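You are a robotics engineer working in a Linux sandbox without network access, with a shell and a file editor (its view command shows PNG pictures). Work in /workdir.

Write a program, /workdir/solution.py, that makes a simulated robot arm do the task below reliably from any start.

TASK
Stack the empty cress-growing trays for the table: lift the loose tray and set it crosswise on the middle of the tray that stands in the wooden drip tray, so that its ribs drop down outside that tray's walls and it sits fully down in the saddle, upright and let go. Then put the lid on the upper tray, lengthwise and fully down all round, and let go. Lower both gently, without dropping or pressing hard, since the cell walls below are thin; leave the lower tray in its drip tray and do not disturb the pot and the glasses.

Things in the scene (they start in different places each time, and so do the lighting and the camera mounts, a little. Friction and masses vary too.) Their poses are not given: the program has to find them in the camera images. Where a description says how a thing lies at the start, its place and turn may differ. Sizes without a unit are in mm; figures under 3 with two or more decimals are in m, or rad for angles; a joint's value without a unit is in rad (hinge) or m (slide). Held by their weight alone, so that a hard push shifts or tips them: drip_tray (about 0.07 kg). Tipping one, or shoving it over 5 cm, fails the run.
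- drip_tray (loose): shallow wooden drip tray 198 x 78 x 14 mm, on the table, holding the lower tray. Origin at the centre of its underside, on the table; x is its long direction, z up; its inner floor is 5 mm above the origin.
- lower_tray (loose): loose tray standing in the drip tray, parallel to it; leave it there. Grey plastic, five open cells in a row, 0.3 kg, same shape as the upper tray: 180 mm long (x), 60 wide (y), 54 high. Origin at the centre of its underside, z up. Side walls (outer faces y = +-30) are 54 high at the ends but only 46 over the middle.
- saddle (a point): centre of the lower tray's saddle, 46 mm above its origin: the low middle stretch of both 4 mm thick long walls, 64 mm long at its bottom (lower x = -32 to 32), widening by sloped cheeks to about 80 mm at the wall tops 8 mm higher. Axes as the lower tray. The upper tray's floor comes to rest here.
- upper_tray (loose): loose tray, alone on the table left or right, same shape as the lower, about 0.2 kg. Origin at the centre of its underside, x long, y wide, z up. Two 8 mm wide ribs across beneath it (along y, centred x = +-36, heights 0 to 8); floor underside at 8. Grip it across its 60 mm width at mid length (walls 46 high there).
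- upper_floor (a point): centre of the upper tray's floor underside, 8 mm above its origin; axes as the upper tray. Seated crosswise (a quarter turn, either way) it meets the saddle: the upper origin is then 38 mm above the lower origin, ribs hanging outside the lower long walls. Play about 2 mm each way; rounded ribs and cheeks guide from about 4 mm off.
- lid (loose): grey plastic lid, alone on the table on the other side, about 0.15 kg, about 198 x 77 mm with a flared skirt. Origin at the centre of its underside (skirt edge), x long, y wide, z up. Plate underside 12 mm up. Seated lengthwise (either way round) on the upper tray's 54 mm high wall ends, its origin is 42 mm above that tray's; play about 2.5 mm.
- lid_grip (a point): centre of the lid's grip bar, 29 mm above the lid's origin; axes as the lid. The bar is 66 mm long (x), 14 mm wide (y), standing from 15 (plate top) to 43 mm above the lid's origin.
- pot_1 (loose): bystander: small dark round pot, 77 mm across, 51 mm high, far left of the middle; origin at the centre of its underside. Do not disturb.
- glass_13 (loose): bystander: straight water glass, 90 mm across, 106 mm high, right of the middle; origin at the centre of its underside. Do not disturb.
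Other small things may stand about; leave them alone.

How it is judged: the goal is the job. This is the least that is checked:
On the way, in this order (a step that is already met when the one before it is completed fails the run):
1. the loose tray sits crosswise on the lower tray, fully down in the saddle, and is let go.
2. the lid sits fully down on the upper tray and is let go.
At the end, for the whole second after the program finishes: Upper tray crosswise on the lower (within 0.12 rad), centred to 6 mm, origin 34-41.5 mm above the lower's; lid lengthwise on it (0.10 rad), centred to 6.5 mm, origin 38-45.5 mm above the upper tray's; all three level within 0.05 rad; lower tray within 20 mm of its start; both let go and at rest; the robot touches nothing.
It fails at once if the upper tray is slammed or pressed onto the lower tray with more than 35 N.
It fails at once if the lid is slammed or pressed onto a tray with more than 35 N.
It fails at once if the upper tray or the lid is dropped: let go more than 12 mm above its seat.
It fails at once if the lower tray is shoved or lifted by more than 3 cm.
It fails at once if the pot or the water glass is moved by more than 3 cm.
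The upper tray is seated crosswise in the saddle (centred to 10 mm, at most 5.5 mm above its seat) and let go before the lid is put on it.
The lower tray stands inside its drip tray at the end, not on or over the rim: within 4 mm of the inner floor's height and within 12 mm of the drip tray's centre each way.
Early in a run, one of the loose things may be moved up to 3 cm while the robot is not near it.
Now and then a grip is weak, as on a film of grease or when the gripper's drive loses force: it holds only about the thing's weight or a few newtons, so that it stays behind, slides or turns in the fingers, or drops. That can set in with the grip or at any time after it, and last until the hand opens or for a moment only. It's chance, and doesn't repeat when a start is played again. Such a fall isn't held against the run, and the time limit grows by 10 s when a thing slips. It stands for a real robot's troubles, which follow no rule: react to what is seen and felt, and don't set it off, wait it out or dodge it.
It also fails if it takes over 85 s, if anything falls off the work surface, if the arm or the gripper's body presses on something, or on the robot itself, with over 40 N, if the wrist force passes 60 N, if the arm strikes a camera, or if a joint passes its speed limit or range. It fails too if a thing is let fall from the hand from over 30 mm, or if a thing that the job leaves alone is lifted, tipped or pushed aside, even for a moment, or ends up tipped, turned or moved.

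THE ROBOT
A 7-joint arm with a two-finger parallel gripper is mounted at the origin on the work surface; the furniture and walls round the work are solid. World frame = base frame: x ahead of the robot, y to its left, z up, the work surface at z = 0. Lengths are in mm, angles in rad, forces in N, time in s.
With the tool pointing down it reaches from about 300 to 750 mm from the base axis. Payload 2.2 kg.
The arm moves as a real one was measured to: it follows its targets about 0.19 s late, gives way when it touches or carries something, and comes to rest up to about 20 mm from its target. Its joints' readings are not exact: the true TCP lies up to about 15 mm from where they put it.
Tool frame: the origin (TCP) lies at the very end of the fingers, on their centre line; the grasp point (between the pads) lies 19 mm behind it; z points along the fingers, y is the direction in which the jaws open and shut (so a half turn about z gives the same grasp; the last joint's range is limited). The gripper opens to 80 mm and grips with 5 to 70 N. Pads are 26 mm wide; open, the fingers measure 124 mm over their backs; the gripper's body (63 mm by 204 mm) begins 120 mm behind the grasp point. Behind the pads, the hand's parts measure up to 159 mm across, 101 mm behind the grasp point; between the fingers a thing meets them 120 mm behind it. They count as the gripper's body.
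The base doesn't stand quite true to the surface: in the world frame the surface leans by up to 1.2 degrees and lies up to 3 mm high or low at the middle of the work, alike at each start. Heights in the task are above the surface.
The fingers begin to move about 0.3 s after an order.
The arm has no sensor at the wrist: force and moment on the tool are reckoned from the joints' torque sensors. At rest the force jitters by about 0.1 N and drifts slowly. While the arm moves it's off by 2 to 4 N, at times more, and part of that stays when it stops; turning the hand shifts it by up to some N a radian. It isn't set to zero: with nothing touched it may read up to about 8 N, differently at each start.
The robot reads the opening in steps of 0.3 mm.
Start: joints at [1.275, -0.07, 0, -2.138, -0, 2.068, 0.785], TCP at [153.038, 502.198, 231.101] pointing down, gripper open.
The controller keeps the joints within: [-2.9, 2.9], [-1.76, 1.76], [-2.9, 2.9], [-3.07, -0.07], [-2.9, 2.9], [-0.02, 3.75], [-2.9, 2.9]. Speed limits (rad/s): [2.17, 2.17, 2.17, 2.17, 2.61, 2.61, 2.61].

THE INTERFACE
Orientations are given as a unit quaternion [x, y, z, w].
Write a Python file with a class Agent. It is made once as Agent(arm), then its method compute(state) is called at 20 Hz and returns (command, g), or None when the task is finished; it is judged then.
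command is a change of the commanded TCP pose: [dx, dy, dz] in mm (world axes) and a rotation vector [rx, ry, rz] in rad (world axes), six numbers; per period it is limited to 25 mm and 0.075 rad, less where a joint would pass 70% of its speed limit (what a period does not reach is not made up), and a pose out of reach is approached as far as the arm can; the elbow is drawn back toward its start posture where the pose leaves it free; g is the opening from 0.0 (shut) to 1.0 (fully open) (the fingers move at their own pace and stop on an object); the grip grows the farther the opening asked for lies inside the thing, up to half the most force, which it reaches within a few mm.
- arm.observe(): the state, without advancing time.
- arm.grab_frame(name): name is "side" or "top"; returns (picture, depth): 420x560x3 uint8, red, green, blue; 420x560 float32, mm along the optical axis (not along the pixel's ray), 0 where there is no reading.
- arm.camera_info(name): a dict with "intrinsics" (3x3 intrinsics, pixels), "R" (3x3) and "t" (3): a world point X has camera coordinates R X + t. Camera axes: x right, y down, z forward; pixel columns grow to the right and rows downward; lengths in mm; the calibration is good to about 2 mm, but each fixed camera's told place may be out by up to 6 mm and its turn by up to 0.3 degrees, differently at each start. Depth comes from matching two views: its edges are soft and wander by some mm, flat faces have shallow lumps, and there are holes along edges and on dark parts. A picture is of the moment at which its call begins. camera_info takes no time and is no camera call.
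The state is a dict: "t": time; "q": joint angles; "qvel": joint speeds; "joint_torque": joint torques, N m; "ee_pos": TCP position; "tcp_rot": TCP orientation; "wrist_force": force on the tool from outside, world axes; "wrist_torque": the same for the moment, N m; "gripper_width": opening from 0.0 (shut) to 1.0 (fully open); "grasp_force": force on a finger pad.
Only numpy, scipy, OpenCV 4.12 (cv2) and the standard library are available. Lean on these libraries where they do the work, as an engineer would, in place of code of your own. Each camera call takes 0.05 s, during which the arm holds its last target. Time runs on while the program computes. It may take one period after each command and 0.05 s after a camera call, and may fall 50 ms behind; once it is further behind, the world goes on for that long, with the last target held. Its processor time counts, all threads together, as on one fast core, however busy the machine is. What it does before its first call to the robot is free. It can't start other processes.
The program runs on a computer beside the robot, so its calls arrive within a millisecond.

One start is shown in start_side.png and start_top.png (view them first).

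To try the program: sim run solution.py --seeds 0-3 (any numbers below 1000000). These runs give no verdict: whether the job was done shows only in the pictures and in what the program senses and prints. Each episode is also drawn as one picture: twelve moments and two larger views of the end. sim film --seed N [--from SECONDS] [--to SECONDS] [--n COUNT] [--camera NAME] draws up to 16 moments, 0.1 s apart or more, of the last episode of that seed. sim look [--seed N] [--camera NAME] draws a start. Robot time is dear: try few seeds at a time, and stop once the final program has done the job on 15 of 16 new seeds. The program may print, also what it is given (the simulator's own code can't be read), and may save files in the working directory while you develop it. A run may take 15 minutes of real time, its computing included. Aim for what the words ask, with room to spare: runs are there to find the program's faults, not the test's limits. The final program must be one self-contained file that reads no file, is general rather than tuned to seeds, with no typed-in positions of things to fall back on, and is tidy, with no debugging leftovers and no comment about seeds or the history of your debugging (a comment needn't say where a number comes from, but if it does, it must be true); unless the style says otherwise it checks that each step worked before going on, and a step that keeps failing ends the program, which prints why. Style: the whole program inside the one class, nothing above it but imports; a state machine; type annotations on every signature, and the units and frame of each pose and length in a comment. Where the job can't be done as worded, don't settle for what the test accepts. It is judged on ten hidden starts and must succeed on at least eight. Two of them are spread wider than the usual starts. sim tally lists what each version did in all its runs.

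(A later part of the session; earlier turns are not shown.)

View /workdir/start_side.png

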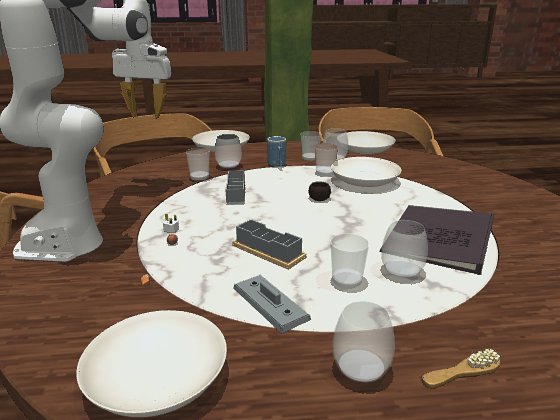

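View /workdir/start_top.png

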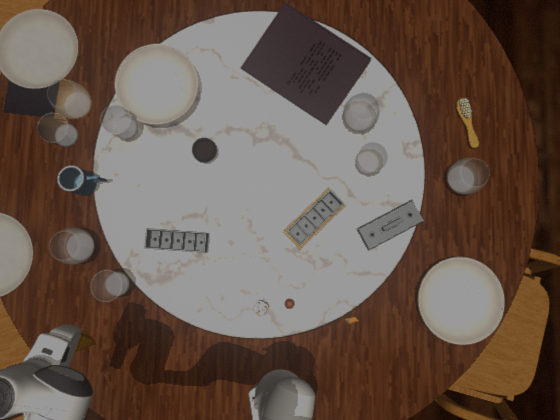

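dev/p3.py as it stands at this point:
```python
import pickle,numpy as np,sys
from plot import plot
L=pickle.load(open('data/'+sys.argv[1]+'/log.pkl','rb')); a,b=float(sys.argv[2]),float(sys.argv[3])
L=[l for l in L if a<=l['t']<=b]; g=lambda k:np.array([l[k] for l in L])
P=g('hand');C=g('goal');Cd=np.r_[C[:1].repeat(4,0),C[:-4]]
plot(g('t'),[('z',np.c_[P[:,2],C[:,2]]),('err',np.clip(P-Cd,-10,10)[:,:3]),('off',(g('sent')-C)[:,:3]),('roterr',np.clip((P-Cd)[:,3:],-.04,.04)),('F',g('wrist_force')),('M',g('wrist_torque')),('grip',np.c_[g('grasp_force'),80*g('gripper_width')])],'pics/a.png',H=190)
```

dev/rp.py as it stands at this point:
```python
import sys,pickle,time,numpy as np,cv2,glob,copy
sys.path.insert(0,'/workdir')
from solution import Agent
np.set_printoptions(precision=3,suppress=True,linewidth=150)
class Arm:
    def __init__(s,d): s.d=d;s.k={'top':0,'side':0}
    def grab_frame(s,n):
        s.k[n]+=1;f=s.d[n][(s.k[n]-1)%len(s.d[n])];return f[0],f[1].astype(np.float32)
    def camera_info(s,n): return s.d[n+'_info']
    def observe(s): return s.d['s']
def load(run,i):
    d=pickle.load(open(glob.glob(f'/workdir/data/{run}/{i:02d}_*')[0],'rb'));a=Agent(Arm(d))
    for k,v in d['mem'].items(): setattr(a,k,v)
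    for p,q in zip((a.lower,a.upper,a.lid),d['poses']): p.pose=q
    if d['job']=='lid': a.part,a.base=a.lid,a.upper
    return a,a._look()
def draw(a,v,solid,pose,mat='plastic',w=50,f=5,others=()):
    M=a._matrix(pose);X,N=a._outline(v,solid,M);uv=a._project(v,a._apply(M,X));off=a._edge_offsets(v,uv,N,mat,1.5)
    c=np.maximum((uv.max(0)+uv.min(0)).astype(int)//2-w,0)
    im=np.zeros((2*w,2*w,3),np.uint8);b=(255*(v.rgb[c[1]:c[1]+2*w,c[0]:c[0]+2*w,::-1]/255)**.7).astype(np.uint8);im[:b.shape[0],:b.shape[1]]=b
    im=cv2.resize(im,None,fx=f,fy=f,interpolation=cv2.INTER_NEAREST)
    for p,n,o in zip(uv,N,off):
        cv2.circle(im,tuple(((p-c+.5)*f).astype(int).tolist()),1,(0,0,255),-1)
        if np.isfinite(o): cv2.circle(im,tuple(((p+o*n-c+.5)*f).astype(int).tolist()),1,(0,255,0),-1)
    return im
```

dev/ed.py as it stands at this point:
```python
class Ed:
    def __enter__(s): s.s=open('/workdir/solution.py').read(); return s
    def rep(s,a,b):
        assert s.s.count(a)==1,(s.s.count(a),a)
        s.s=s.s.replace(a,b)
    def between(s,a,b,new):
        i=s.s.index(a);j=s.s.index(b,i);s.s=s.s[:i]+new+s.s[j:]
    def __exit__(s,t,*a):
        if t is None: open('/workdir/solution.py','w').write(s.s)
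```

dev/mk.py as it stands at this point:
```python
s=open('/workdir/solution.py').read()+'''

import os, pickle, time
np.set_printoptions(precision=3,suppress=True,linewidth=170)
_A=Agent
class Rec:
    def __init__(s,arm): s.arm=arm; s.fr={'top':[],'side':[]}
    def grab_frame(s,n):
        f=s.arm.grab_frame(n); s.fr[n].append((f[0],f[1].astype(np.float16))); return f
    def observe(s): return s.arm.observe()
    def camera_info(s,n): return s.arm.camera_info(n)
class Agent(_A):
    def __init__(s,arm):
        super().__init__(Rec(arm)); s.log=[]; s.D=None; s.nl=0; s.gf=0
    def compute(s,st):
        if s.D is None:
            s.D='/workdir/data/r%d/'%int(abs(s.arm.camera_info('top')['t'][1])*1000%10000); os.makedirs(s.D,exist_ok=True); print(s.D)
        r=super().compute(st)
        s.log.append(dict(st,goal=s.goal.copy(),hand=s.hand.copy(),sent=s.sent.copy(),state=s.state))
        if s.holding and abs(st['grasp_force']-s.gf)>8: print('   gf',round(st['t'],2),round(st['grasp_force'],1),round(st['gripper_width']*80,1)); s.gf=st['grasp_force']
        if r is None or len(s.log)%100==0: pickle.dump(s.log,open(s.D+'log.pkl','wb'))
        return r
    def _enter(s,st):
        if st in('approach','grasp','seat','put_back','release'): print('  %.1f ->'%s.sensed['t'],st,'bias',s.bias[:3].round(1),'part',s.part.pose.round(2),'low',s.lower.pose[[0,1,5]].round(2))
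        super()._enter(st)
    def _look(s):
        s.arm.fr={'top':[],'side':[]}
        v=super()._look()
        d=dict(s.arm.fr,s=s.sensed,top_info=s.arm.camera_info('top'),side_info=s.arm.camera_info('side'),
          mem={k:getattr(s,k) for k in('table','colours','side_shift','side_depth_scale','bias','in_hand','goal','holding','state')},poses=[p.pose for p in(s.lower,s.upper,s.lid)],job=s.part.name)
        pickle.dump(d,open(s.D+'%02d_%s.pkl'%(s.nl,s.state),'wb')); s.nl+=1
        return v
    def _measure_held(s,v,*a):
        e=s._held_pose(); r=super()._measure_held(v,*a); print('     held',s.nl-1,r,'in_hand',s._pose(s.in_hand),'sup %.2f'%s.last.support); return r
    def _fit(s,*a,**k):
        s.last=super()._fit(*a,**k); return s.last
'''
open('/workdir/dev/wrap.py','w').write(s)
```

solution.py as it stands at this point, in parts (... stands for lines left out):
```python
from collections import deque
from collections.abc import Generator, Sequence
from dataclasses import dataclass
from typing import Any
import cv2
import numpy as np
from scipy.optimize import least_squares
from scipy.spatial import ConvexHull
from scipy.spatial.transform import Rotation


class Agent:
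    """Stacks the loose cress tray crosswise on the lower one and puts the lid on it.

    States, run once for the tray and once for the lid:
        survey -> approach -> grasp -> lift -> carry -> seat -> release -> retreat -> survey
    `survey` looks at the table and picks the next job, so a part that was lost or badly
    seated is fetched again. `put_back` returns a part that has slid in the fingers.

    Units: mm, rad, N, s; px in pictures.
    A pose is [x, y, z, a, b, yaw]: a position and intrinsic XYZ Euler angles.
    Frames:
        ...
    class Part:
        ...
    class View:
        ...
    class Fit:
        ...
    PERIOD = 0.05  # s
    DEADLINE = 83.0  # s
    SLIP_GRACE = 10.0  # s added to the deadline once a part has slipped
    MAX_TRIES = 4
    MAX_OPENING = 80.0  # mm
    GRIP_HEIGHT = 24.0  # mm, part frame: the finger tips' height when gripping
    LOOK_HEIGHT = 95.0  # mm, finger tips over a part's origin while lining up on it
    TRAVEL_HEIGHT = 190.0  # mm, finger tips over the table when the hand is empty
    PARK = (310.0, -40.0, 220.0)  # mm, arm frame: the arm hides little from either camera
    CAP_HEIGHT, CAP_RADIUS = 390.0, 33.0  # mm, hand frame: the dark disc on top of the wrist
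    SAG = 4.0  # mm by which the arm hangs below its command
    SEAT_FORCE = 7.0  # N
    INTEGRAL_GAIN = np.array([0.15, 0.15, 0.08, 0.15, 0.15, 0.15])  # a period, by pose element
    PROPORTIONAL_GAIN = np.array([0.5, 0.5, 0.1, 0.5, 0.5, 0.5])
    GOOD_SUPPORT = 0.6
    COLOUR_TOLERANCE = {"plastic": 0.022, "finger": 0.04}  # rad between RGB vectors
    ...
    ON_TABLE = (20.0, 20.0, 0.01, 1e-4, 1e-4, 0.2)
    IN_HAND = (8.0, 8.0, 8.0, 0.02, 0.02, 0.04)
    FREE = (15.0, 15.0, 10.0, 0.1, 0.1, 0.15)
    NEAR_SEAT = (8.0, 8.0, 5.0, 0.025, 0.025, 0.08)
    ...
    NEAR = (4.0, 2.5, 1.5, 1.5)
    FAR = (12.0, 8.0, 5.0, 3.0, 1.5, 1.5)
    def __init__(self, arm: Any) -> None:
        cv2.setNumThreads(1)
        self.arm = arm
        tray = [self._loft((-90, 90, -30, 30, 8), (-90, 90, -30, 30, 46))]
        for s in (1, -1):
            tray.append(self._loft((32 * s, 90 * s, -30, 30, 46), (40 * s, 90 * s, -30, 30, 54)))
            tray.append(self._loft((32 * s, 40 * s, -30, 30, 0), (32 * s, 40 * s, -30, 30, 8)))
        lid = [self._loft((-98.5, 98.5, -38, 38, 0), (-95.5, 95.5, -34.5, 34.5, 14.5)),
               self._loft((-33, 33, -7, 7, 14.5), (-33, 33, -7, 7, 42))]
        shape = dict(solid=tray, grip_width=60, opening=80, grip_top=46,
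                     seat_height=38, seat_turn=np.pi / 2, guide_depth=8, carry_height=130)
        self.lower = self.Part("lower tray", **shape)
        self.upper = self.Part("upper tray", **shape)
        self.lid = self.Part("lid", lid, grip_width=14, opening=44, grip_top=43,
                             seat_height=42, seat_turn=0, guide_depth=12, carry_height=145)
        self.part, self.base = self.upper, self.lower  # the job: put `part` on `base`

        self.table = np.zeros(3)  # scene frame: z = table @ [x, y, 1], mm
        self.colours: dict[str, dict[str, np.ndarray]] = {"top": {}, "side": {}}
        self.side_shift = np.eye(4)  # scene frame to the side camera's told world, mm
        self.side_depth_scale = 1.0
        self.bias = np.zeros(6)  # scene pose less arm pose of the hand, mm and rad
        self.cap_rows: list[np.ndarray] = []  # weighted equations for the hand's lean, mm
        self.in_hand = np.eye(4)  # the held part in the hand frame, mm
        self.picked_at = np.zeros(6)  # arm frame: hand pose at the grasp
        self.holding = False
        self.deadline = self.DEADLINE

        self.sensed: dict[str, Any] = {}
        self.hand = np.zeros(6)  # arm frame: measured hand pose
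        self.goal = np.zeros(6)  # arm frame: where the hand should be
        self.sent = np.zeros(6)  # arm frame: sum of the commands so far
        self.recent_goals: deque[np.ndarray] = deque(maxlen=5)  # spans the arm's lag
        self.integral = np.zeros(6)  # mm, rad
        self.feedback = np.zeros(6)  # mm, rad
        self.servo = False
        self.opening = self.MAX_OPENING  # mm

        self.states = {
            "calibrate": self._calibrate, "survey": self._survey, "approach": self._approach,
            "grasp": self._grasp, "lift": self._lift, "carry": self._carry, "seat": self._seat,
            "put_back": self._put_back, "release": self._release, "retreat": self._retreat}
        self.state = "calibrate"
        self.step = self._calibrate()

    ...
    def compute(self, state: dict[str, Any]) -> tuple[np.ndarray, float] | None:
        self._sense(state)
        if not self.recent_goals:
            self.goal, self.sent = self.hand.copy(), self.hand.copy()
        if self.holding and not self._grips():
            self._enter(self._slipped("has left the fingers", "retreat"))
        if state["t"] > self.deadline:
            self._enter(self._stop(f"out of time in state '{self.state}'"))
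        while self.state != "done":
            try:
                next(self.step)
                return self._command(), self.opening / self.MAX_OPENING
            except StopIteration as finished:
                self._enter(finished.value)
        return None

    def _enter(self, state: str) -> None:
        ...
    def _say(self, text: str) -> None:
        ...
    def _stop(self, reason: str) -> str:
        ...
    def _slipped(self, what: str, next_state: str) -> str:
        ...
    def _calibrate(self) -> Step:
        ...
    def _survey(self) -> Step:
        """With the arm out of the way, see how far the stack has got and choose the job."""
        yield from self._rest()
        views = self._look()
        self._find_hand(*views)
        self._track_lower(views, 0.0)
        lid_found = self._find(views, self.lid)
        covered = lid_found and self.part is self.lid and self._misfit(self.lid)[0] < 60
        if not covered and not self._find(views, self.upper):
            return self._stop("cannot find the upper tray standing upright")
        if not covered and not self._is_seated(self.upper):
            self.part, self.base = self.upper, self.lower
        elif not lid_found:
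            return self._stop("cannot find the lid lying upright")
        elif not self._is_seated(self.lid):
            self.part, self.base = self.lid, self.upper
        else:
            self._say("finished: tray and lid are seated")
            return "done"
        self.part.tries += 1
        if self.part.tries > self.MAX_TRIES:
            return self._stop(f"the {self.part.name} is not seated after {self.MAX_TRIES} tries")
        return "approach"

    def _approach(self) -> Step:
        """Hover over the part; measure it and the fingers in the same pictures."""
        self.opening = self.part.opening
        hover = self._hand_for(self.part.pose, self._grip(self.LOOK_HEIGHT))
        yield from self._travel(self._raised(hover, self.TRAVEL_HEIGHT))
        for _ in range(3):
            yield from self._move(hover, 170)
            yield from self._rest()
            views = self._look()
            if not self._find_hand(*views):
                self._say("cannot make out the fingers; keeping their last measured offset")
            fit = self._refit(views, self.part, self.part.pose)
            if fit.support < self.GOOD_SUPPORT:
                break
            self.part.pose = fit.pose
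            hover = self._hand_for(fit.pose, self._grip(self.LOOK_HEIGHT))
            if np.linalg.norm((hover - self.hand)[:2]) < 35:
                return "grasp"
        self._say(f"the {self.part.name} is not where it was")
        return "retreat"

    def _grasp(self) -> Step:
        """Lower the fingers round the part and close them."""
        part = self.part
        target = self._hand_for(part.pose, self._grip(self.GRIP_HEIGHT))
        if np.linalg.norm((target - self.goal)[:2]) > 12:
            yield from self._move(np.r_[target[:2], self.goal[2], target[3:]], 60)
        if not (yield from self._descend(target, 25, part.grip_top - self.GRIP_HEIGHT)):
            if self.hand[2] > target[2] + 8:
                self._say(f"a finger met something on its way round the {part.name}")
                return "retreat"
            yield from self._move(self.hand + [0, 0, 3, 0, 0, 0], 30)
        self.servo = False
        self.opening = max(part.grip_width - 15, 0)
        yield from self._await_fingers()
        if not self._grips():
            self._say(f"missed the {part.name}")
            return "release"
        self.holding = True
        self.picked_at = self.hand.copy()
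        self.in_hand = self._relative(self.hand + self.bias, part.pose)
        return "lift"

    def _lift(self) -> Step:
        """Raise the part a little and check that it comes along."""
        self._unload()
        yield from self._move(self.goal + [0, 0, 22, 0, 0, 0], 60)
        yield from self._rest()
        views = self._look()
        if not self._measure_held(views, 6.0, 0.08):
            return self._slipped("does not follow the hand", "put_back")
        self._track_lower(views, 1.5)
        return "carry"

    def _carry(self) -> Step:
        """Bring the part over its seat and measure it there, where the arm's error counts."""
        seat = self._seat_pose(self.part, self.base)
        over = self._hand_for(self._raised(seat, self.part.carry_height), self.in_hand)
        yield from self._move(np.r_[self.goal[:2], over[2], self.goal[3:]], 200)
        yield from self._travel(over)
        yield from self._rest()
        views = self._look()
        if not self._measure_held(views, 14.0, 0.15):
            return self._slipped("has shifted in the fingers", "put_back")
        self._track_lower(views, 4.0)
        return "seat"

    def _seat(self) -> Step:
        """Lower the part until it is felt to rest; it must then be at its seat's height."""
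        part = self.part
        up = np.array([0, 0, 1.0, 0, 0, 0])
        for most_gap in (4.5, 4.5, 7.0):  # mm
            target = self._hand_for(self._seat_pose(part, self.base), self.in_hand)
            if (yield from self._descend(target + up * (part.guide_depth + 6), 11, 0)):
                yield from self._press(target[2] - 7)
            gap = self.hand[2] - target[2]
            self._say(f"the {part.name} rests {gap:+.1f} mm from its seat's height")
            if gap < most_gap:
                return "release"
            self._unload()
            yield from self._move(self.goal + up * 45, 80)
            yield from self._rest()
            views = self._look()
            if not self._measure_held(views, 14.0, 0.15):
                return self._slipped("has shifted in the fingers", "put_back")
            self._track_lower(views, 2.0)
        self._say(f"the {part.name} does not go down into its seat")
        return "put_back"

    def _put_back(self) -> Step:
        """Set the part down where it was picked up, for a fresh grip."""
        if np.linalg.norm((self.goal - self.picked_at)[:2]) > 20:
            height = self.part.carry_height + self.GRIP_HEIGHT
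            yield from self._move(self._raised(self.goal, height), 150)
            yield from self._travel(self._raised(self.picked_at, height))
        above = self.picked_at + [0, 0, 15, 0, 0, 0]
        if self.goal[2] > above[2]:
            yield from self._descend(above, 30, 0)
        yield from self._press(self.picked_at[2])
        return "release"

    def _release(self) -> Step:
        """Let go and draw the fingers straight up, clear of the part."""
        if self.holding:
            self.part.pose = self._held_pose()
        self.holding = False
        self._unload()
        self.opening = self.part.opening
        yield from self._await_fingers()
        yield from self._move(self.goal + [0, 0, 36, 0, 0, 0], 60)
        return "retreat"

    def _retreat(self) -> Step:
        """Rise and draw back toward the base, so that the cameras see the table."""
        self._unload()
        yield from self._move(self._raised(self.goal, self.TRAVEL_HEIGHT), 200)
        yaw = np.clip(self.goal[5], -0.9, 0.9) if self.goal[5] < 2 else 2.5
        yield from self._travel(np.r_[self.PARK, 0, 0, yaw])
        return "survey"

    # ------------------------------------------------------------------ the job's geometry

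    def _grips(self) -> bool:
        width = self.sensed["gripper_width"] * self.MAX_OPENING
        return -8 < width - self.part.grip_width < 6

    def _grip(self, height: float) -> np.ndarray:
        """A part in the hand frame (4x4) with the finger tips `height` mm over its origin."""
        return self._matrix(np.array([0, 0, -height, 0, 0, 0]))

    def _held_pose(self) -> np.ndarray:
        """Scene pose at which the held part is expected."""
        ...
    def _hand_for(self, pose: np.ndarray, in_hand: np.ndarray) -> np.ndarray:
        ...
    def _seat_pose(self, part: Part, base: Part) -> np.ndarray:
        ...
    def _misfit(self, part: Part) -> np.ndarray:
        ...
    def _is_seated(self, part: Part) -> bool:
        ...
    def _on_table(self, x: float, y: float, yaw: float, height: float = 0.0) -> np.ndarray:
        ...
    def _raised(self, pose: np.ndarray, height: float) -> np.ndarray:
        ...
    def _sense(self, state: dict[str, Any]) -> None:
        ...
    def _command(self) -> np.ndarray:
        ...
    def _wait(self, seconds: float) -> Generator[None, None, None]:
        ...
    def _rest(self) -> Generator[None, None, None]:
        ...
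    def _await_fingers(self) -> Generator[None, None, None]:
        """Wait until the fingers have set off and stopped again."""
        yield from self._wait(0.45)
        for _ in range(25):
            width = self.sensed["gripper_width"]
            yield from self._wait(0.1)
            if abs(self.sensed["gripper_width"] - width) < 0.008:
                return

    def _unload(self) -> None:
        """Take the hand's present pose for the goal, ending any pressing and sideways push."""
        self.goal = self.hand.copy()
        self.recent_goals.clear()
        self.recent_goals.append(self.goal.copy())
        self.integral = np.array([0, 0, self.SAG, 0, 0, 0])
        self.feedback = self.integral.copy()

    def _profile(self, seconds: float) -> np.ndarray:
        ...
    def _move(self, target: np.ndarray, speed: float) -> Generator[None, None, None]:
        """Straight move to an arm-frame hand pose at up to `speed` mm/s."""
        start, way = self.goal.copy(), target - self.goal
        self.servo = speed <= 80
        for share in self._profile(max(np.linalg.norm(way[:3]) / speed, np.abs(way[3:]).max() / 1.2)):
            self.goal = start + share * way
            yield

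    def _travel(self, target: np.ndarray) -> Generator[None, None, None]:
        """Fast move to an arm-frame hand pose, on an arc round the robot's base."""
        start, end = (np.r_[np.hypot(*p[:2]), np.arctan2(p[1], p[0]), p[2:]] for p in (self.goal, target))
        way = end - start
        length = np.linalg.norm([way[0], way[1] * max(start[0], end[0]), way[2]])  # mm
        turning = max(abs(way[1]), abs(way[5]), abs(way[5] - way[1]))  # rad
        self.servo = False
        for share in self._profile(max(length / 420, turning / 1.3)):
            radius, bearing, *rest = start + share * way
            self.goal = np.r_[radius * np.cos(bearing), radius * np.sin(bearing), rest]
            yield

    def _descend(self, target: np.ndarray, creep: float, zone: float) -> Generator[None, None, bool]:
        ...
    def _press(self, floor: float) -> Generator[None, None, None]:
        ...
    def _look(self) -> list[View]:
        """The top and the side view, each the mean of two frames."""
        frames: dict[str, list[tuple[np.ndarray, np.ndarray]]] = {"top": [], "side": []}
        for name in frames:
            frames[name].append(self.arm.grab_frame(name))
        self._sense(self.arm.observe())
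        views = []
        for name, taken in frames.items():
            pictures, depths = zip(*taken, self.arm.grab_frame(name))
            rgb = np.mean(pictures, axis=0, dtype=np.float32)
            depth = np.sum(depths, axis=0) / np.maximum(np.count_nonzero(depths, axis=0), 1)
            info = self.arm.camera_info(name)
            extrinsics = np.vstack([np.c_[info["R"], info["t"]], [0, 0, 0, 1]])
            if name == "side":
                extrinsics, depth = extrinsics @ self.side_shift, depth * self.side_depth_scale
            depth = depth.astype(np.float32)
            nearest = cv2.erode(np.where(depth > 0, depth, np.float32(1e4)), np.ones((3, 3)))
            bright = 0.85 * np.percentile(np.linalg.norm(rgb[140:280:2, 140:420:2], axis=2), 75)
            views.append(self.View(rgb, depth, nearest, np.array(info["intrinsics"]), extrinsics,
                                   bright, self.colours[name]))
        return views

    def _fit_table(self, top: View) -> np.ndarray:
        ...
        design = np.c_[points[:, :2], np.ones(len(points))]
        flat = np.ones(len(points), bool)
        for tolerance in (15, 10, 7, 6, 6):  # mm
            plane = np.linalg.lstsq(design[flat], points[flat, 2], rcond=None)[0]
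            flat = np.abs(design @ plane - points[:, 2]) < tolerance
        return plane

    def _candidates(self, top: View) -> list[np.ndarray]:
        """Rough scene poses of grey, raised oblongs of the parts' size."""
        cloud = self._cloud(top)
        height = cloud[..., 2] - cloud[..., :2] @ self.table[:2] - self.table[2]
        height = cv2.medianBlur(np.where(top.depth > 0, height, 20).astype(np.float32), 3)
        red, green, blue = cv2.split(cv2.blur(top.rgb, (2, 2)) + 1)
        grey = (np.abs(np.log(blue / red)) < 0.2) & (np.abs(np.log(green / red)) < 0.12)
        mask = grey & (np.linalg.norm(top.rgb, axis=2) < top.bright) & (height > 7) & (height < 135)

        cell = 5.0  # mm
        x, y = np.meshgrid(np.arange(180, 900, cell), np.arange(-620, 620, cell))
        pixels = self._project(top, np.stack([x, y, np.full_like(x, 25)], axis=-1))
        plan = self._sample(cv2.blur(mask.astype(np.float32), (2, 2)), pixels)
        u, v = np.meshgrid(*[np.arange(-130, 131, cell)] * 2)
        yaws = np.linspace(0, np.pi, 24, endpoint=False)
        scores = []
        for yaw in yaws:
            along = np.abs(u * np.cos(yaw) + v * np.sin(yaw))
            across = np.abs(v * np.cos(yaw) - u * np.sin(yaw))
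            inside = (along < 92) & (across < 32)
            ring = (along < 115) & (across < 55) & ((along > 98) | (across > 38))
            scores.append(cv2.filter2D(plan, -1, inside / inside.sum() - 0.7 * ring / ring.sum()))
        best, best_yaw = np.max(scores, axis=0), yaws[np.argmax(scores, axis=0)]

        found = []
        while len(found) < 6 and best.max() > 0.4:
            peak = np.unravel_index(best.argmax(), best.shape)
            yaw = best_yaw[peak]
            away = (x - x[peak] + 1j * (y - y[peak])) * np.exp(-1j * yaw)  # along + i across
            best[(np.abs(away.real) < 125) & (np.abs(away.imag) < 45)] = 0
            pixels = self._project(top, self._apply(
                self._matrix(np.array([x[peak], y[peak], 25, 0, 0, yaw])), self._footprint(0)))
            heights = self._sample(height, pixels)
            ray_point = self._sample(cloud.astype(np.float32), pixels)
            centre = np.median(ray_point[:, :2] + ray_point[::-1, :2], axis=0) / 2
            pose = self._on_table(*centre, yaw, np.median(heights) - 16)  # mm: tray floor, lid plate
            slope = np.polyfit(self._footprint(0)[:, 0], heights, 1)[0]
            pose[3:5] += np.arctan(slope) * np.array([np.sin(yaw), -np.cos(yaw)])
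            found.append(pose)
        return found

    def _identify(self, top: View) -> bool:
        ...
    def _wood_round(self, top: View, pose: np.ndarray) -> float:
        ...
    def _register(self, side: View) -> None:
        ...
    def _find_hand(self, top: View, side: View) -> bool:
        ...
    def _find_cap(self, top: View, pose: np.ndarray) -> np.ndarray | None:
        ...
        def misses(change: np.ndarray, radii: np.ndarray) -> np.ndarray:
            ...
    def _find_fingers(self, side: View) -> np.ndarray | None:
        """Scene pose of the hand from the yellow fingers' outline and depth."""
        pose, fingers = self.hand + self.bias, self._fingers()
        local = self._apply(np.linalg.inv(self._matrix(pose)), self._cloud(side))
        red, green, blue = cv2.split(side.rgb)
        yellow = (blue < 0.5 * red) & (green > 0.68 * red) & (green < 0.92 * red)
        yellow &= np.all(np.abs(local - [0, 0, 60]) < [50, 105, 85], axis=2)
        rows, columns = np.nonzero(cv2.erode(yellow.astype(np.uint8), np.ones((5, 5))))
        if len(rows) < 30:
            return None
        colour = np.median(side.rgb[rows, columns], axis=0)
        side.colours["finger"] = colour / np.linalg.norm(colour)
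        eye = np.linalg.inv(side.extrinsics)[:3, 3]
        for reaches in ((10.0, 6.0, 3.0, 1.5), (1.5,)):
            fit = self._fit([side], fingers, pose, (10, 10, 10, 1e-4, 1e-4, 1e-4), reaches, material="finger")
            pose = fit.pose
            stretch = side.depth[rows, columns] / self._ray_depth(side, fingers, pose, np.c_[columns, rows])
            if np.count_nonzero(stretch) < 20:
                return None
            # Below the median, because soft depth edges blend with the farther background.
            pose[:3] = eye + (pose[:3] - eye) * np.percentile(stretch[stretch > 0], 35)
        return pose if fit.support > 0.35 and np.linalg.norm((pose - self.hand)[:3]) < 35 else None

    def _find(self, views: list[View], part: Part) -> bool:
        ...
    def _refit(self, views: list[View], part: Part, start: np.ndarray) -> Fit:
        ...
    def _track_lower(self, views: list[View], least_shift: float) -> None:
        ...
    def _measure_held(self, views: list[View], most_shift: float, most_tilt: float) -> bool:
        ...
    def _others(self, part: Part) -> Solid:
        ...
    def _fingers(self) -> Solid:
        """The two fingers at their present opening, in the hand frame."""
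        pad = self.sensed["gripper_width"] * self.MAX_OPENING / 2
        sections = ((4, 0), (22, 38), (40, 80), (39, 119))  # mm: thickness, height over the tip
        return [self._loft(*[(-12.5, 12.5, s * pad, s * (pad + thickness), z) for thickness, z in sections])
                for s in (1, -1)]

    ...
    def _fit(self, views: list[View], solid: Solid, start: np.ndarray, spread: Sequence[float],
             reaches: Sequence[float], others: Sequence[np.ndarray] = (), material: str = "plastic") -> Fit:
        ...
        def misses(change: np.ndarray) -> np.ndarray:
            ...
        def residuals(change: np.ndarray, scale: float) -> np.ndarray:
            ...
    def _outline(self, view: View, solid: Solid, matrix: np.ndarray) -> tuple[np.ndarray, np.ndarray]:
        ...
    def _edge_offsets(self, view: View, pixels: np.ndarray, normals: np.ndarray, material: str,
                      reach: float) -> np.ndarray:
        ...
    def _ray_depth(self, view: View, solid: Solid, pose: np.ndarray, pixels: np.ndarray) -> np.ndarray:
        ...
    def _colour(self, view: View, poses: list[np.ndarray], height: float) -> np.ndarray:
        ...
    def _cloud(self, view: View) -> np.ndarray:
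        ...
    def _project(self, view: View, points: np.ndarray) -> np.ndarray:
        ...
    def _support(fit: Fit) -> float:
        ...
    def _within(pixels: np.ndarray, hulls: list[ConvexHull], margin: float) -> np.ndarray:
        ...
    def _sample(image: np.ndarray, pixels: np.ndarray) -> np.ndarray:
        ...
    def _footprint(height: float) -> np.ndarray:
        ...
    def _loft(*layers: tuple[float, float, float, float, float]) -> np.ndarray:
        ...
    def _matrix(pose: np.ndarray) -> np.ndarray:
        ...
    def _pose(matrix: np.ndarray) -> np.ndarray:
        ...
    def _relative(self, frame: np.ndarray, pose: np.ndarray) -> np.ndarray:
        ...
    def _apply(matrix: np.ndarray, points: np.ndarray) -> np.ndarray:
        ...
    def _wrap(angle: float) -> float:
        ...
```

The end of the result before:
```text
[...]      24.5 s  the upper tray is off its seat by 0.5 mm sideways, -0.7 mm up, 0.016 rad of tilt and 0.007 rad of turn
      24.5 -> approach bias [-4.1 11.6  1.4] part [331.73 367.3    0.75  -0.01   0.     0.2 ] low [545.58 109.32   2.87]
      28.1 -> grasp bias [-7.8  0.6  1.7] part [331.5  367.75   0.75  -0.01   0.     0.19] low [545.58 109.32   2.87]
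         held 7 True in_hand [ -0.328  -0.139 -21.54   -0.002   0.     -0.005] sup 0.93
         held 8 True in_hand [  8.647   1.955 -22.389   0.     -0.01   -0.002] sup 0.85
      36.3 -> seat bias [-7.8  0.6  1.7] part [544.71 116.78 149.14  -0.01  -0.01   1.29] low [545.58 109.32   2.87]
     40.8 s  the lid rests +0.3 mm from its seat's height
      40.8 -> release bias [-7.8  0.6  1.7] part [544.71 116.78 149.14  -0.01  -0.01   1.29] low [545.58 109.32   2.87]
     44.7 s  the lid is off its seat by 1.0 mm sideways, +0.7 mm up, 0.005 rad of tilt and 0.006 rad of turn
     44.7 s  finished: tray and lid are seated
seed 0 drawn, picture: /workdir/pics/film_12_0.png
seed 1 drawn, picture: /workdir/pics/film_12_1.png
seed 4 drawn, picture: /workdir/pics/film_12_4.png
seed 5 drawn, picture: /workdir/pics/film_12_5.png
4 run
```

```bash
cd /workdir; python3 dev/p3.py r6436 8 38; cat > dev/d4.py <<'E'
from rp import *
a,(top,side)=load(sys.argv[1],int(sys.argv[2]))
f=a._fit
def g(*x,**k):
    r=f(*x,**k);print(r.pose-a.hand,r.support,side.colours['finger']);return r
a._fit=g
print(a._find_fingers(side))
cv2.imwrite('pics/b.png',np.hstack([draw(a,side,a._fingers(),a.hand+a.bias,'finger',w=70),draw(a,top,a.part.solid,a.part.pose,w=70)]))
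E
python3 dev/d4.py r6436 9
```

View /workdir/pics/a.png

View /workdir/pics/b.png

```text
None
```

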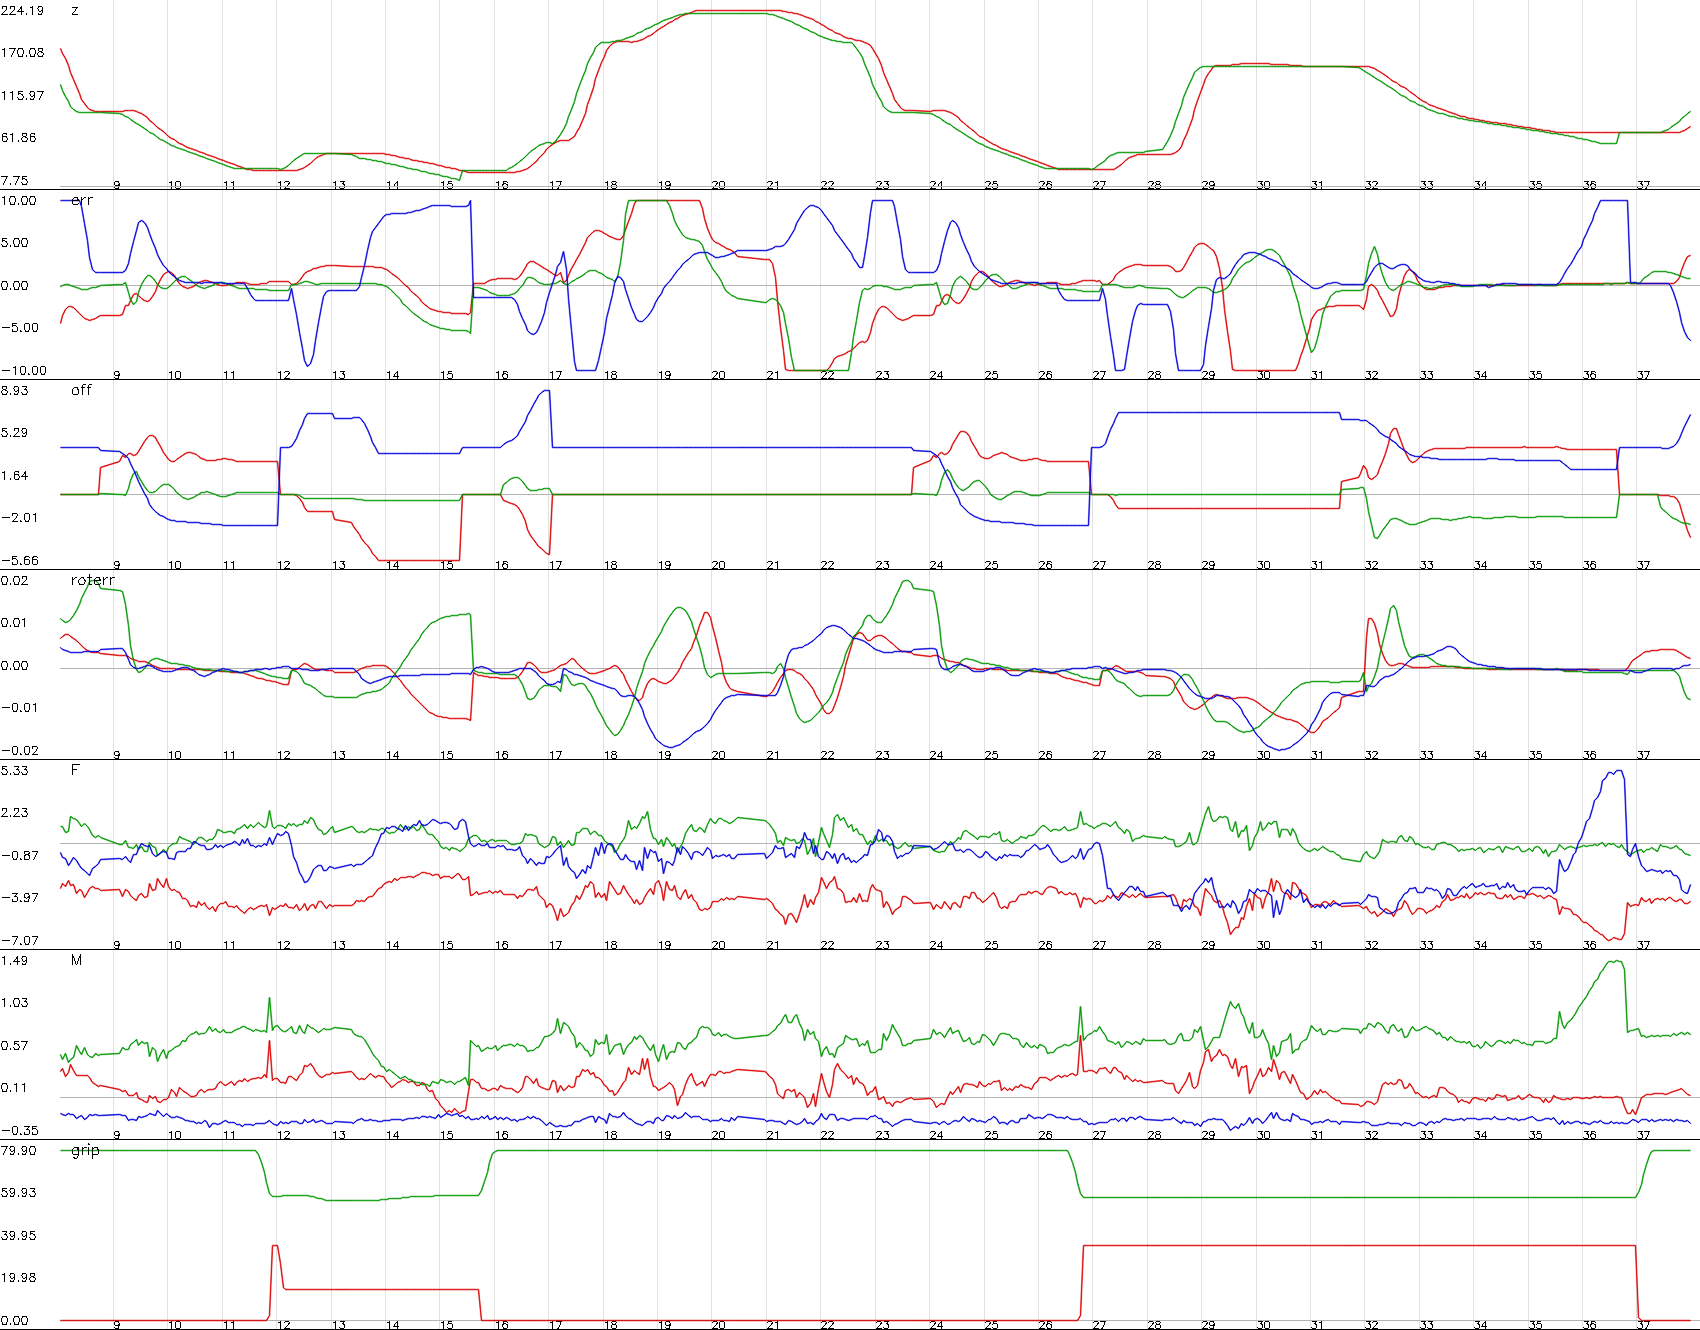

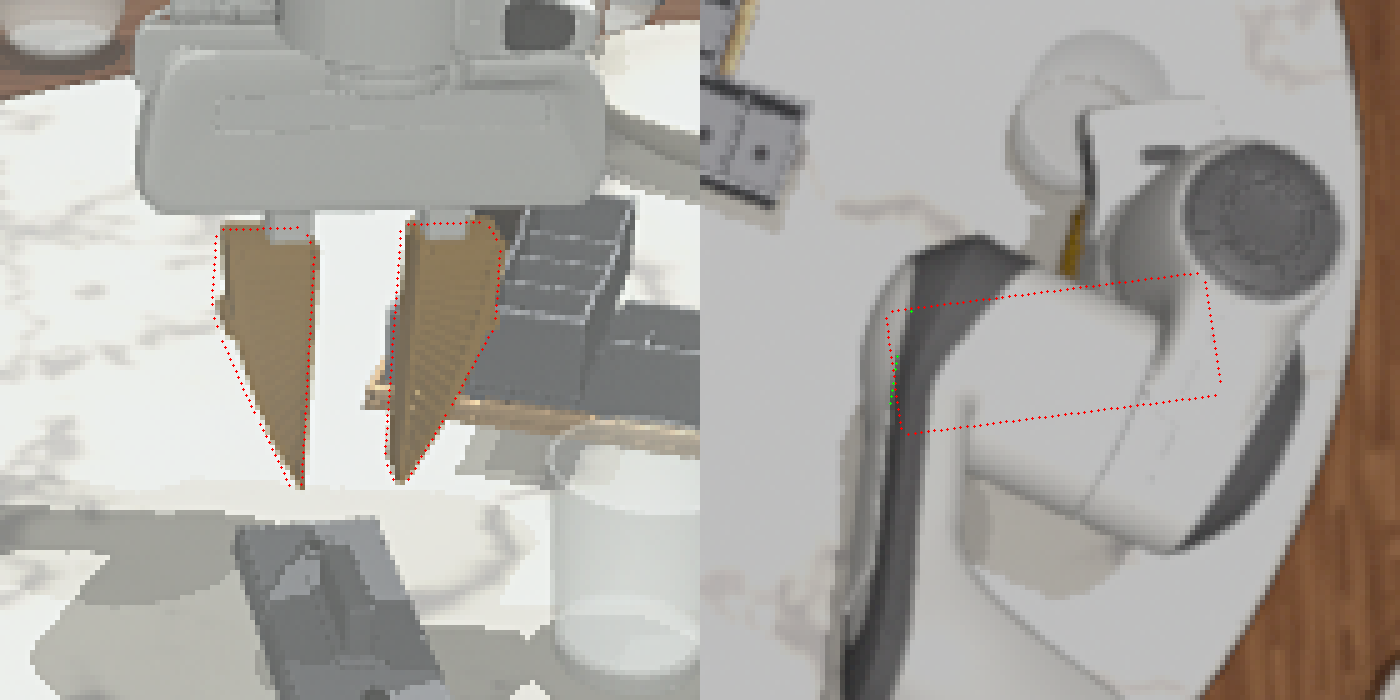

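```bash
cd /workdir; cat > dev/d5.py <<'E'
from rp import *
import os
for run in sorted(os.listdir('data')):
    if run[0]!='r': continue
    a,(top,side)=load(run,1);W=a._cloud(top);h=W[...,2]-W[...,:2]@a.table[:2]-a.table[2]
    m=(h>60)&(h<130)&(top.depth>0)&(abs(W[...,0]-660)<75)&(abs(W[...,1]+230)<90)
    P=W[m][:,:2].astype(np.float32);c=np.median(P,0);P=P[np.linalg.norm(P-c,axis=1)<65];c,r=cv2.minEnclosingCircle(P)
    o=[a._apply(np.linalg.inv(a._matrix(p.pose)),np.array([*c,0]))[:2].round() for p in(a.upper,a.lid,a.lower)]
    lv=[np.percentile(np.linalg.norm(a._sample(v.rgb,a._project(v,a._apply(a._matrix(a.lid.pose),a._footprint(15)))),axis=1),80)/v.bright for v in(top,side)]
    print(run,np.round(c),round(r),o,np.round(lv,2))
E
python3 dev/d5.py
```

```text
r2036 [ 700. -255.] 45 [array([ 139., -199.]), array([ 240., -682.]), array([-247.,  310.])] [0.86 0.71]
r3004 [ 671. -237.] 46 [array([ -26., -130.]), array([-592.,  107.]), array([-90., 151.])] [0.74 0.68]
r6436 [ 695. -267.] 46 [array([-295., -545.]), array([ -36., -136.]), array([-90., 251.])] [0.84 0.71]
r9407 [ 700. -245.] 46 [array([-279., -540.]), array([167., 112.]), array([  52., -251.])] [0.71 0.68]
```

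```bash
cd /workdir/dev; python3 - <<'E'
from ed import Ed
with Ed() as e:
    e.rep("(blue < 0.5 * red) & (green > 0.68 * red) & (green < 0.92 * red)","(blue < 0.66 * red) & (green > 0.68 * red) & (green < 0.95 * red)")
    e.rep("bright = 0.85 * np","bright = 0.9 * np")
    e.rep("""        if self.holding and not self._grips():""","""        if self.holding and self._width() < self.opening + 3:""")
    e.rep("""        if not self._grips():
""","""        if abs(self._width() - part.grip_width) > 7:
""")
    e.between("    def _grips(","    def _grip(",'''    def _width(self) -> float:
        """The measured gap between the pads, mm."""
        return self.sensed["gripper_width"] * self.MAX_OPENING

    def _crowding(self) -> float:
        """How far (mm) the open fingers' backs would reach into the margin round a tall thing.

        Positive if that thing stands on the +y side of the part's frame.
        """
        x, y, _ = self._apply(np.linalg.inv(self._matrix(self.part.pose)), self.tall_things).T
        overlap = self.part.opening / 2 + 40 + 12 - np.abs(y)  # mm: pad, finger, margin
        close = (np.abs(x) < 22) & (overlap > 0) & (np.abs(y) > 40)
        if np.count_nonzero(close) < 4:
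            return 0.0
        return float(np.percentile(overlap[close], 90) * np.sign(np.median(y[close])))

''')
    e.rep('''pad = self.sensed["gripper_width"] * self.MAX_OPENING / 2''',"pad = self._width() / 2")
    e.rep('''            width = self.sensed["gripper_width"]
            yield from self._wait(0.1)
            if abs(self.sensed["gripper_width"] - width) < 0.008:''','''            width = self._width()
            yield from self._wait(0.1)
            if abs(self._width() - width) < 0.7:''')
    e.rep("        self.colours: dict[str, dict","        self.tall_things = np.zeros((0, 3))  # scene frame, mm: points on the glasses and the like\n        self.colours: dict[str, dict")
    e.rep("        self._track_lower(views, 0.0)\n","        self._track_lower(views, 0.0)\n        self.tall_things = self._tall_things(views[0])\n")
    e.rep('''        self.part.tries += 1
        if self.part.tries > self.MAX_TRIES:
            return self._stop(f"the {self.part.name} is not seated after {self.MAX_TRIES} tries")
''','')
    e.rep('''pictures."""
        self.opening = self.part.opening
''','''pictures."""
        self.part.tries += 1
        if self.part.tries > self.MAX_TRIES:
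            return self._stop(f"the {self.part.name} is not seated after {self.MAX_TRIES} tries")
        self.opening = self.part.opening
''')
    e.rep('''        yield from self._travel(self._raised(hover, self.TRAVEL_HEIGHT))
''','''        if np.linalg.norm((hover - self.goal)[:2]) > 30 or abs(hover[5] - self.goal[5]) > 0.2:
            yield from self._move(self._raised(self.goal, self.TRAVEL_HEIGHT), 200) if self.goal[2] < 150 else iter(())
            yield from self._travel(self._raised(hover, self.TRAVEL_HEIGHT))
''')
    e.rep('''            yield from self._move(self._raised(self.goal, self.TRAVEL_HEIGHT), 200) if self.goal[2] < 150 else iter(())
''','''            yield from self._rise(self.TRAVEL_HEIGHT)
''')
    e.rep("        yield from self._move(self._raised(self.goal, self.TRAVEL_HEIGHT), 200)\n","        yield from self._rise(self.TRAVEL_HEIGHT)\n")
    e.rep("yield from self._move(self._raised(self.goal, height), 150)","yield from self._rise(height)")
    e.rep("    def _travel(",'''    def _rise(self, height: float) -> Generator[None, None, None]:
        """Go straight up until the finger tips are at least `height` mm over the table."""
        target = self._raised(self.goal, height)
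        if target[2] > self.goal[2]:
            yield from self._move(target, 200)

    def _travel(''')
    e.between('''        """Lower the fingers round the part''',"        self.servo = False\n        self.opening = max(",'''        """Lower the fingers round the part, leaning away from a tall neighbour, and close them."""
        part = self.part
        upright = self._hand_for(part.pose, self._grip(self.GRIP_HEIGHT))
        lean = np.clip(self._crowding() / 70, -0.25, 0.25)  # rad, about the middle of the grip
        pivot = (part.grip_top + self.GRIP_HEIGHT) / 2  # mm, part frame
        leaning = self._pose(self._matrix(part.pose) @ self._matrix(np.array([0, 0, pivot, lean, 0, 0])))
        target = self._hand_for(leaning, self._grip(self.GRIP_HEIGHT - pivot))
        if lean or np.linalg.norm((target - self.goal)[:2]) > 12:
            yield from self._move(np.r_[target[:2], self.goal[2], target[3:]], 60)
        if not (yield from self._descend(target, 25, part.grip_top - self.GRIP_HEIGHT)):
            if self.hand[2] > target[2] + 8:
                self._say(f"a finger met something on its way round the {part.name}")
                return "retreat"
            yield from self._move(self.hand + [0, 0, 3, 0, 0, 0], 30)
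        if lean:
            self.opening = part.grip_width + 6
            yield from self._await_fingers()
            yield from self._move(upright, 30)
            yield from self._wait(0.5)
''')
    e.rep("np.abs(way[3:]).max() / 1.2)):","np.abs(way[3:]).max() / 0.4)):")
    e.rep("self._measure_held(views, 6.0, 0.08)","self._measure_held(views, 6.0, 0.1)")
    e.s=e.s.replace("self._measure_held(views, 14.0, 0.15)","self._measure_held(views, 25.0, 0.3)")
    e.between('''        yield from self._press(self.picked_at[2])''',"    def _retreat(",'''        yield from self._press(self.picked_at[2])
        yield from self._let_go()
        return "approach"

    def _release(self) -> Step:
        yield from self._let_go()
        return "retreat"

''')
    e.rep("    def _unload(",'''    def _let_go(self) -> Generator[None, None, None]:
        """Open the fingers and draw them straight up, clear of the part."""
        if self.holding:
            self.part.pose = self._held_pose()
        self.holding = False
        self._unload()
        self.opening = self.part.opening - min(abs(self._crowding()), 10)
        yield from self._await_fingers()
        yield from self._move(self.goal + [0, 0, 36, 0, 0, 0], 60)

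    def _unload(''')
    e.rep("""        self.opening = self.part.opening
        hover =""","""        hover =""")
    e.rep("""            yield from self._move(hover, 170)
""","""            yield from self._move(hover, 170)
            if self.opening != self.part.opening:
                self.opening = self.part.opening
                yield from self._await_fingers()
""")
    e.rep("""            yield from self._rise(self.TRAVEL_HEIGHT)
            yield from self._travel(self._raised(hover""","""            yield from self._rise(self.TRAVEL_HEIGHT)
            self.opening = self.part.opening
            yield from self._travel(self._raised(hover""")
    e.rep("    def _candidates(",'''    def _heights(self, cloud: np.ndarray) -> np.ndarray:
        """Height (mm) of scene-frame points over the table."""
        return cloud[..., 2] - cloud[..., :2] @ self.table[:2] - self.table[2]

    def _tall_things(self, top: View) -> np.ndarray:
        """Scene-frame points (mm) on things taller than a tray, other than the arm and the stack."""
        cloud = self._cloud(top)
        height = np.where(top.depth > 0, self._heights(cloud), 0)
        near_arm = cv2.dilate((height > 170).astype(np.uint8), np.ones((9, 9))) > 0
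        points = cloud[(height > 66) & ~near_arm]
        return points[np.linalg.norm(points[:, :2] - self.lower.pose[:2], axis=1) > 112]

    def _candidates(''')
    e.rep("""        height = cloud[..., 2] - cloud[..., :2] @ self.table[:2] - self.table[2]
        height = cv2.medianBlur(np.where(top.depth > 0, height, 20)""","""        height = cv2.medianBlur(np.where(top.depth > 0, self._heights(cloud), 20)""")
E
cd ..; sed -i "s/if st in('approach'/if st=='grasp' and s._crowding(): print('  CROWD',s._crowding())\n        if st in('approach'/" dev/mk.py; python3 dev/mk.py; python3 dev/d4.py r6436 9; sim run dev/wrap.py --seeds 0,6,7,8,9,10 | grep -v -e '-> approach' -e '-> release' -e '-> seat' -e drawn -e printed
```

```text
[-5.587 11.519 -6.279 -0.     0.     0.   ] 0.5227272727272727 [0.71  0.584 0.394]
[-5.625 11.168 -6.063 -0.     0.     0.   ] 0.5227272727272727 [0.71  0.584 0.394]
[ 555.626 -241.943   96.782   -0.013    0.029    1.655]
seed 0: ran (49.32 s, 1.52 s of it while the program computed)
  peaks (forces smoothed over 0.04 s; joint_speed as a share of its limit): {'wrist_N': 7.87, 'joint_speed': 0.64}
    /workdir/data/r3004/
      CROWD -5.828350550703147
      9.2 -> grasp bias [ 2.4 11.1  3.2] part [ 552.14 -259.21    9.36   -0.01    0.      2.04] low [677.19 -62.13   2.57]
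       gf 14.22 35.0 57.5
         held 3 True in_hand [  5.7    -0.848 -24.397  -0.     -0.005  -0.001] sup 0.99
         held 4 True in_hand [  0.742   2.811 -21.116   0.001   0.002   0.013] sup 1.00
     23.3 s  the upper tray rests +1.7 mm from its seat's height
     27.6 s  the upper tray is off its seat by 0.5 mm sideways, -0.3 mm up, 0.018 rad of tilt and 0.011 rad of turn
      30.9 -> grasp bias [-5.1  2.4  5.8] part [428.41 313.4    2.68  -0.01   0.     2.16] low [677.25 -62.11   2.57]
         held 7 True in_hand [  0.653  -1.09  -20.787  -0.     -0.008   0.   ] sup 0.98
         held 8 True in_hand [  8.946   1.149 -22.107   0.005  -0.      0.008] sup 0.97
     43.6 s  the lid rests +0.7 mm from its seat's height
     47.7 s  the lid is off its seat by 0.9 mm sideways, +0.2 mm up, 0.003 rad of tilt and 0.008 rad of turn
     47.7 s  finished: tray and lid are seated
seed 6: ran (47.03 s, 1.77 s of it while the program computed)
  peaks (forces smoothed over 0.04 s; joint_speed as a share of its limit): {'wrist_N': 7.9, 'joint_speed': 0.56}
    /workdir/data/r1400/
      9.2 -> grasp bias [0.  7.5 0.7] part [ 379.63 -242.93    8.11   -0.01   -0.      2.38] low [568.42  91.44   3.01]
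       gf 12.45 35.0 57.5
         held 3 True in_hand [ -1.186   2.904 -21.377   0.006   0.006  -0.005] sup 1.00
       gf 14.85 23.5 57.8
       gf 14.95 35.1 56.6
         held 4 True in_hand [ -0.952   5.941 -32.279   0.009   0.012   0.001] sup 1.00
     21.6 s  the upper tray rests +0.3 mm from its seat's height
     25.6 s  the upper tray is off its seat by 1.5 mm sideways, -1.1 mm up, 0.010 rad of tilt and 0.000 rad of turn
      29.3 -> grasp bias [-9.8  0.3 -0.2] part [464.93 349.16  -0.64  -0.01  -0.     0.16] low [568.44  91.43   3.01]
         held 7 True in_hand [ -0.943   1.149 -22.067   0.002   0.002   0.008] sup 0.99
         held 8 True in_hand [  6.928  -1.848 -18.403   0.004   0.002   0.009] sup 0.95
     41.5 s  the lid rests +2.9 mm from its seat's height
     45.4 s  the lid is off its seat by 2.1 mm sideways, -0.1 mm up, 0.003 rad of tilt and 0.002 rad of turn
     45.4 s  finished: tray and lid are seated
seed 7: ran (57.94 s, 9.14 s of it while the program computed)
  peaks (forces smoothed over 0.04 s; joint_speed as a share of its limit): {'wrist_N': 5.55, 'joint_speed': 0.63}
    /workdir/data/r350/
      9.8 -> grasp bias [-7.3  5.9 -1.7] part [503.23 283.36  -0.14  -0.01  -0.     1.33] low [650.66 -34.83   2.49]
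       gf 12.97 35.0 57.5
         held 3 True in_hand [ -0.17   -0.108 -22.25    0.002   0.      0.006] sup 0.99
         held 4 True in_hand [  7.007  -0.384 -21.681   0.001  -0.007   0.011] sup 0.87
     22.0 s  the upper tray rests +0.2 mm from its seat's height
     26.2 s  the upper tray is off its seat by 1.3 mm sideways, +0.3 mm up, 0.012 rad of tilt and 0.007 rad of turn
     29.3 s  the lid is not where it was
     32.6 s  the upper tray is off its seat by 1.4 mm sideways, +0.2 mm up, 0.010 rad of tilt and 0.007 rad of turn
     36.8 s  the lid is not where it was
     40.2 s  the upper tray is off its seat by 1.4 mm sideways, +0.3 mm up, 0.010 rad of tilt and 0.007 rad of turn
     45.1 s  the lid is not where it was
     48.6 s  the upper tray is off its seat by 1.3 mm sideways, +0.3 mm up, 0.009 rad of tilt and 0.007 rad of turn
     52.4 s  the lid is not where it was
     55.9 s  the upper tray is off its seat by 1.4 mm sideways, +0.2 mm up, 0.011 rad of tilt and 0.007 rad of turn
     55.9 s  giving up: the lid is not seated after 4 tries
seed 8: ran (64.19 s, 3.64 s of it while the program computed)
  peaks (forces smoothed over 0.04 s; joint_speed as a share of its limit): {'wrist_N': 7.9, 'joint_speed': 0.58}
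    /workdir/data/r5352/
      8.0 -> grasp bias [-1.6  8.8  1.6] part [ 498.48 -214.75    8.54   -0.01    0.      0.27] low [443.26  26.47   0.3 ]
       gf 11.17 35.0 57.8
         held 3 True in_hand [ -0.447  -0.735 -22.252  -0.016   0.002   0.003] sup 0.95
         held 4 True in_hand [  2.695  -5.976 -20.243  -0.008   0.007   0.014] sup 0.88
     20.9 s  the upper tray rests +1.6 mm from its seat's height
     25.4 s  the upper tray is off its seat by 2.1 mm sideways, -3.3 mm up, 0.057 rad of tilt and 0.011 rad of turn
      27.6 -> grasp bias [-5.1  7.   3.2] part [442.49  27.11  46.92   0.01   0.05  -1.28] low [442.98  26.59   0.3 ]
         held 7 True in_hand [  0.828  -2.499 -22.667   0.001  -0.005   0.012] sup 0.83
         held 8 True in_hand [  0.039  -1.338 -18.286   0.023  -0.003   0.016] sup 0.82
     38.0 s  the upper tray rests +2.6 mm from its seat's height
     42.6 s  the upper tray is off its seat by 0.7 mm sideways, -2.6 mm up, 0.034 rad of tilt and 0.025 rad of turn
      46.8 -> grasp bias [-7.9  1.7  3.8] part [480.24 236.15   3.2   -0.01   0.     2.62] low [443.16  26.06   0.29]
         held 11 True in_hand [  0.546   0.263 -21.748  -0.002   0.002  -3.135] sup 0.93
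         held 12 True in_hand [ -3.441   2.484 -21.088  -0.     -0.002  -3.141] sup 0.99
     58.4 s  the lid rests +0.8 mm from its seat's height
     62.7 s  the lid is off its seat by 2.1 mm sideways, -0.3 mm up, 0.008 rad of tilt and 0.005 rad of turn
     62.7 s  finished: tray and lid are seated
seed 9: ran (5.82 s, 1.72 s of it while the program computed)
  peaks (forces smoothed over 0.04 s; joint_speed as a share of its limit): {'wrist_N': 0.04, 'joint_speed': 0.0}
    /workdir/data/r4393/
      4.5 s  giving up: cannot find two trays and a lid
seed 10: ran (46.25 s, 1.25 s of it while the program computed)
  peaks (forces smoothed over 0.04 s; joint_speed as a share of its limit): {'wrist_N': 8.57, 'joint_speed': 0.65}
    /workdir/data/r5441/
      7.8 -> grasp bias [-6.9  8.2 -2. ] part [500.43 239.16  -2.87  -0.01   0.     1.24] low [694.57  -8.18   2.57]
       gf 10.99 35.0 57.8
         held 3 True in_hand [  0.198   0.546 -22.268   0.002   0.004  -0.003] sup 0.83
         held 4 True in_hand [  4.672  -0.452 -22.031   0.002  -0.008   0.007] sup 0.88
     20.1 s  the upper tray rests +1.5 mm from its seat's height
     24.5 s  the upper tray is off its seat by 0.9 mm sideways, +0.8 mm up, 0.005 rad of tilt and 0.004 rad of turn
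      27.8 -> grasp bias [-1.6 12.4 -4.4] part [ 430.9  -217.98    1.51   -0.01    0.      2.59] low [694.64  -8.16   2.57]
         held 7 True in_hand [  0.238  -0.47  -22.206   0.01   -0.001   3.139] sup 0.91
         held 8 True in_hand [  0.423   2.579 -20.668   0.008  -0.018  -3.134] sup 0.90
     40.5 s  the lid rests +1.1 mm from its seat's height
     44.7 s  the lid is off its seat by 0.8 mm sideways, +0.7 mm up, 0.003 rad of tilt and 0.007 rad of turn
     44.7 s  finished: tray and lid are seated
6 run
```

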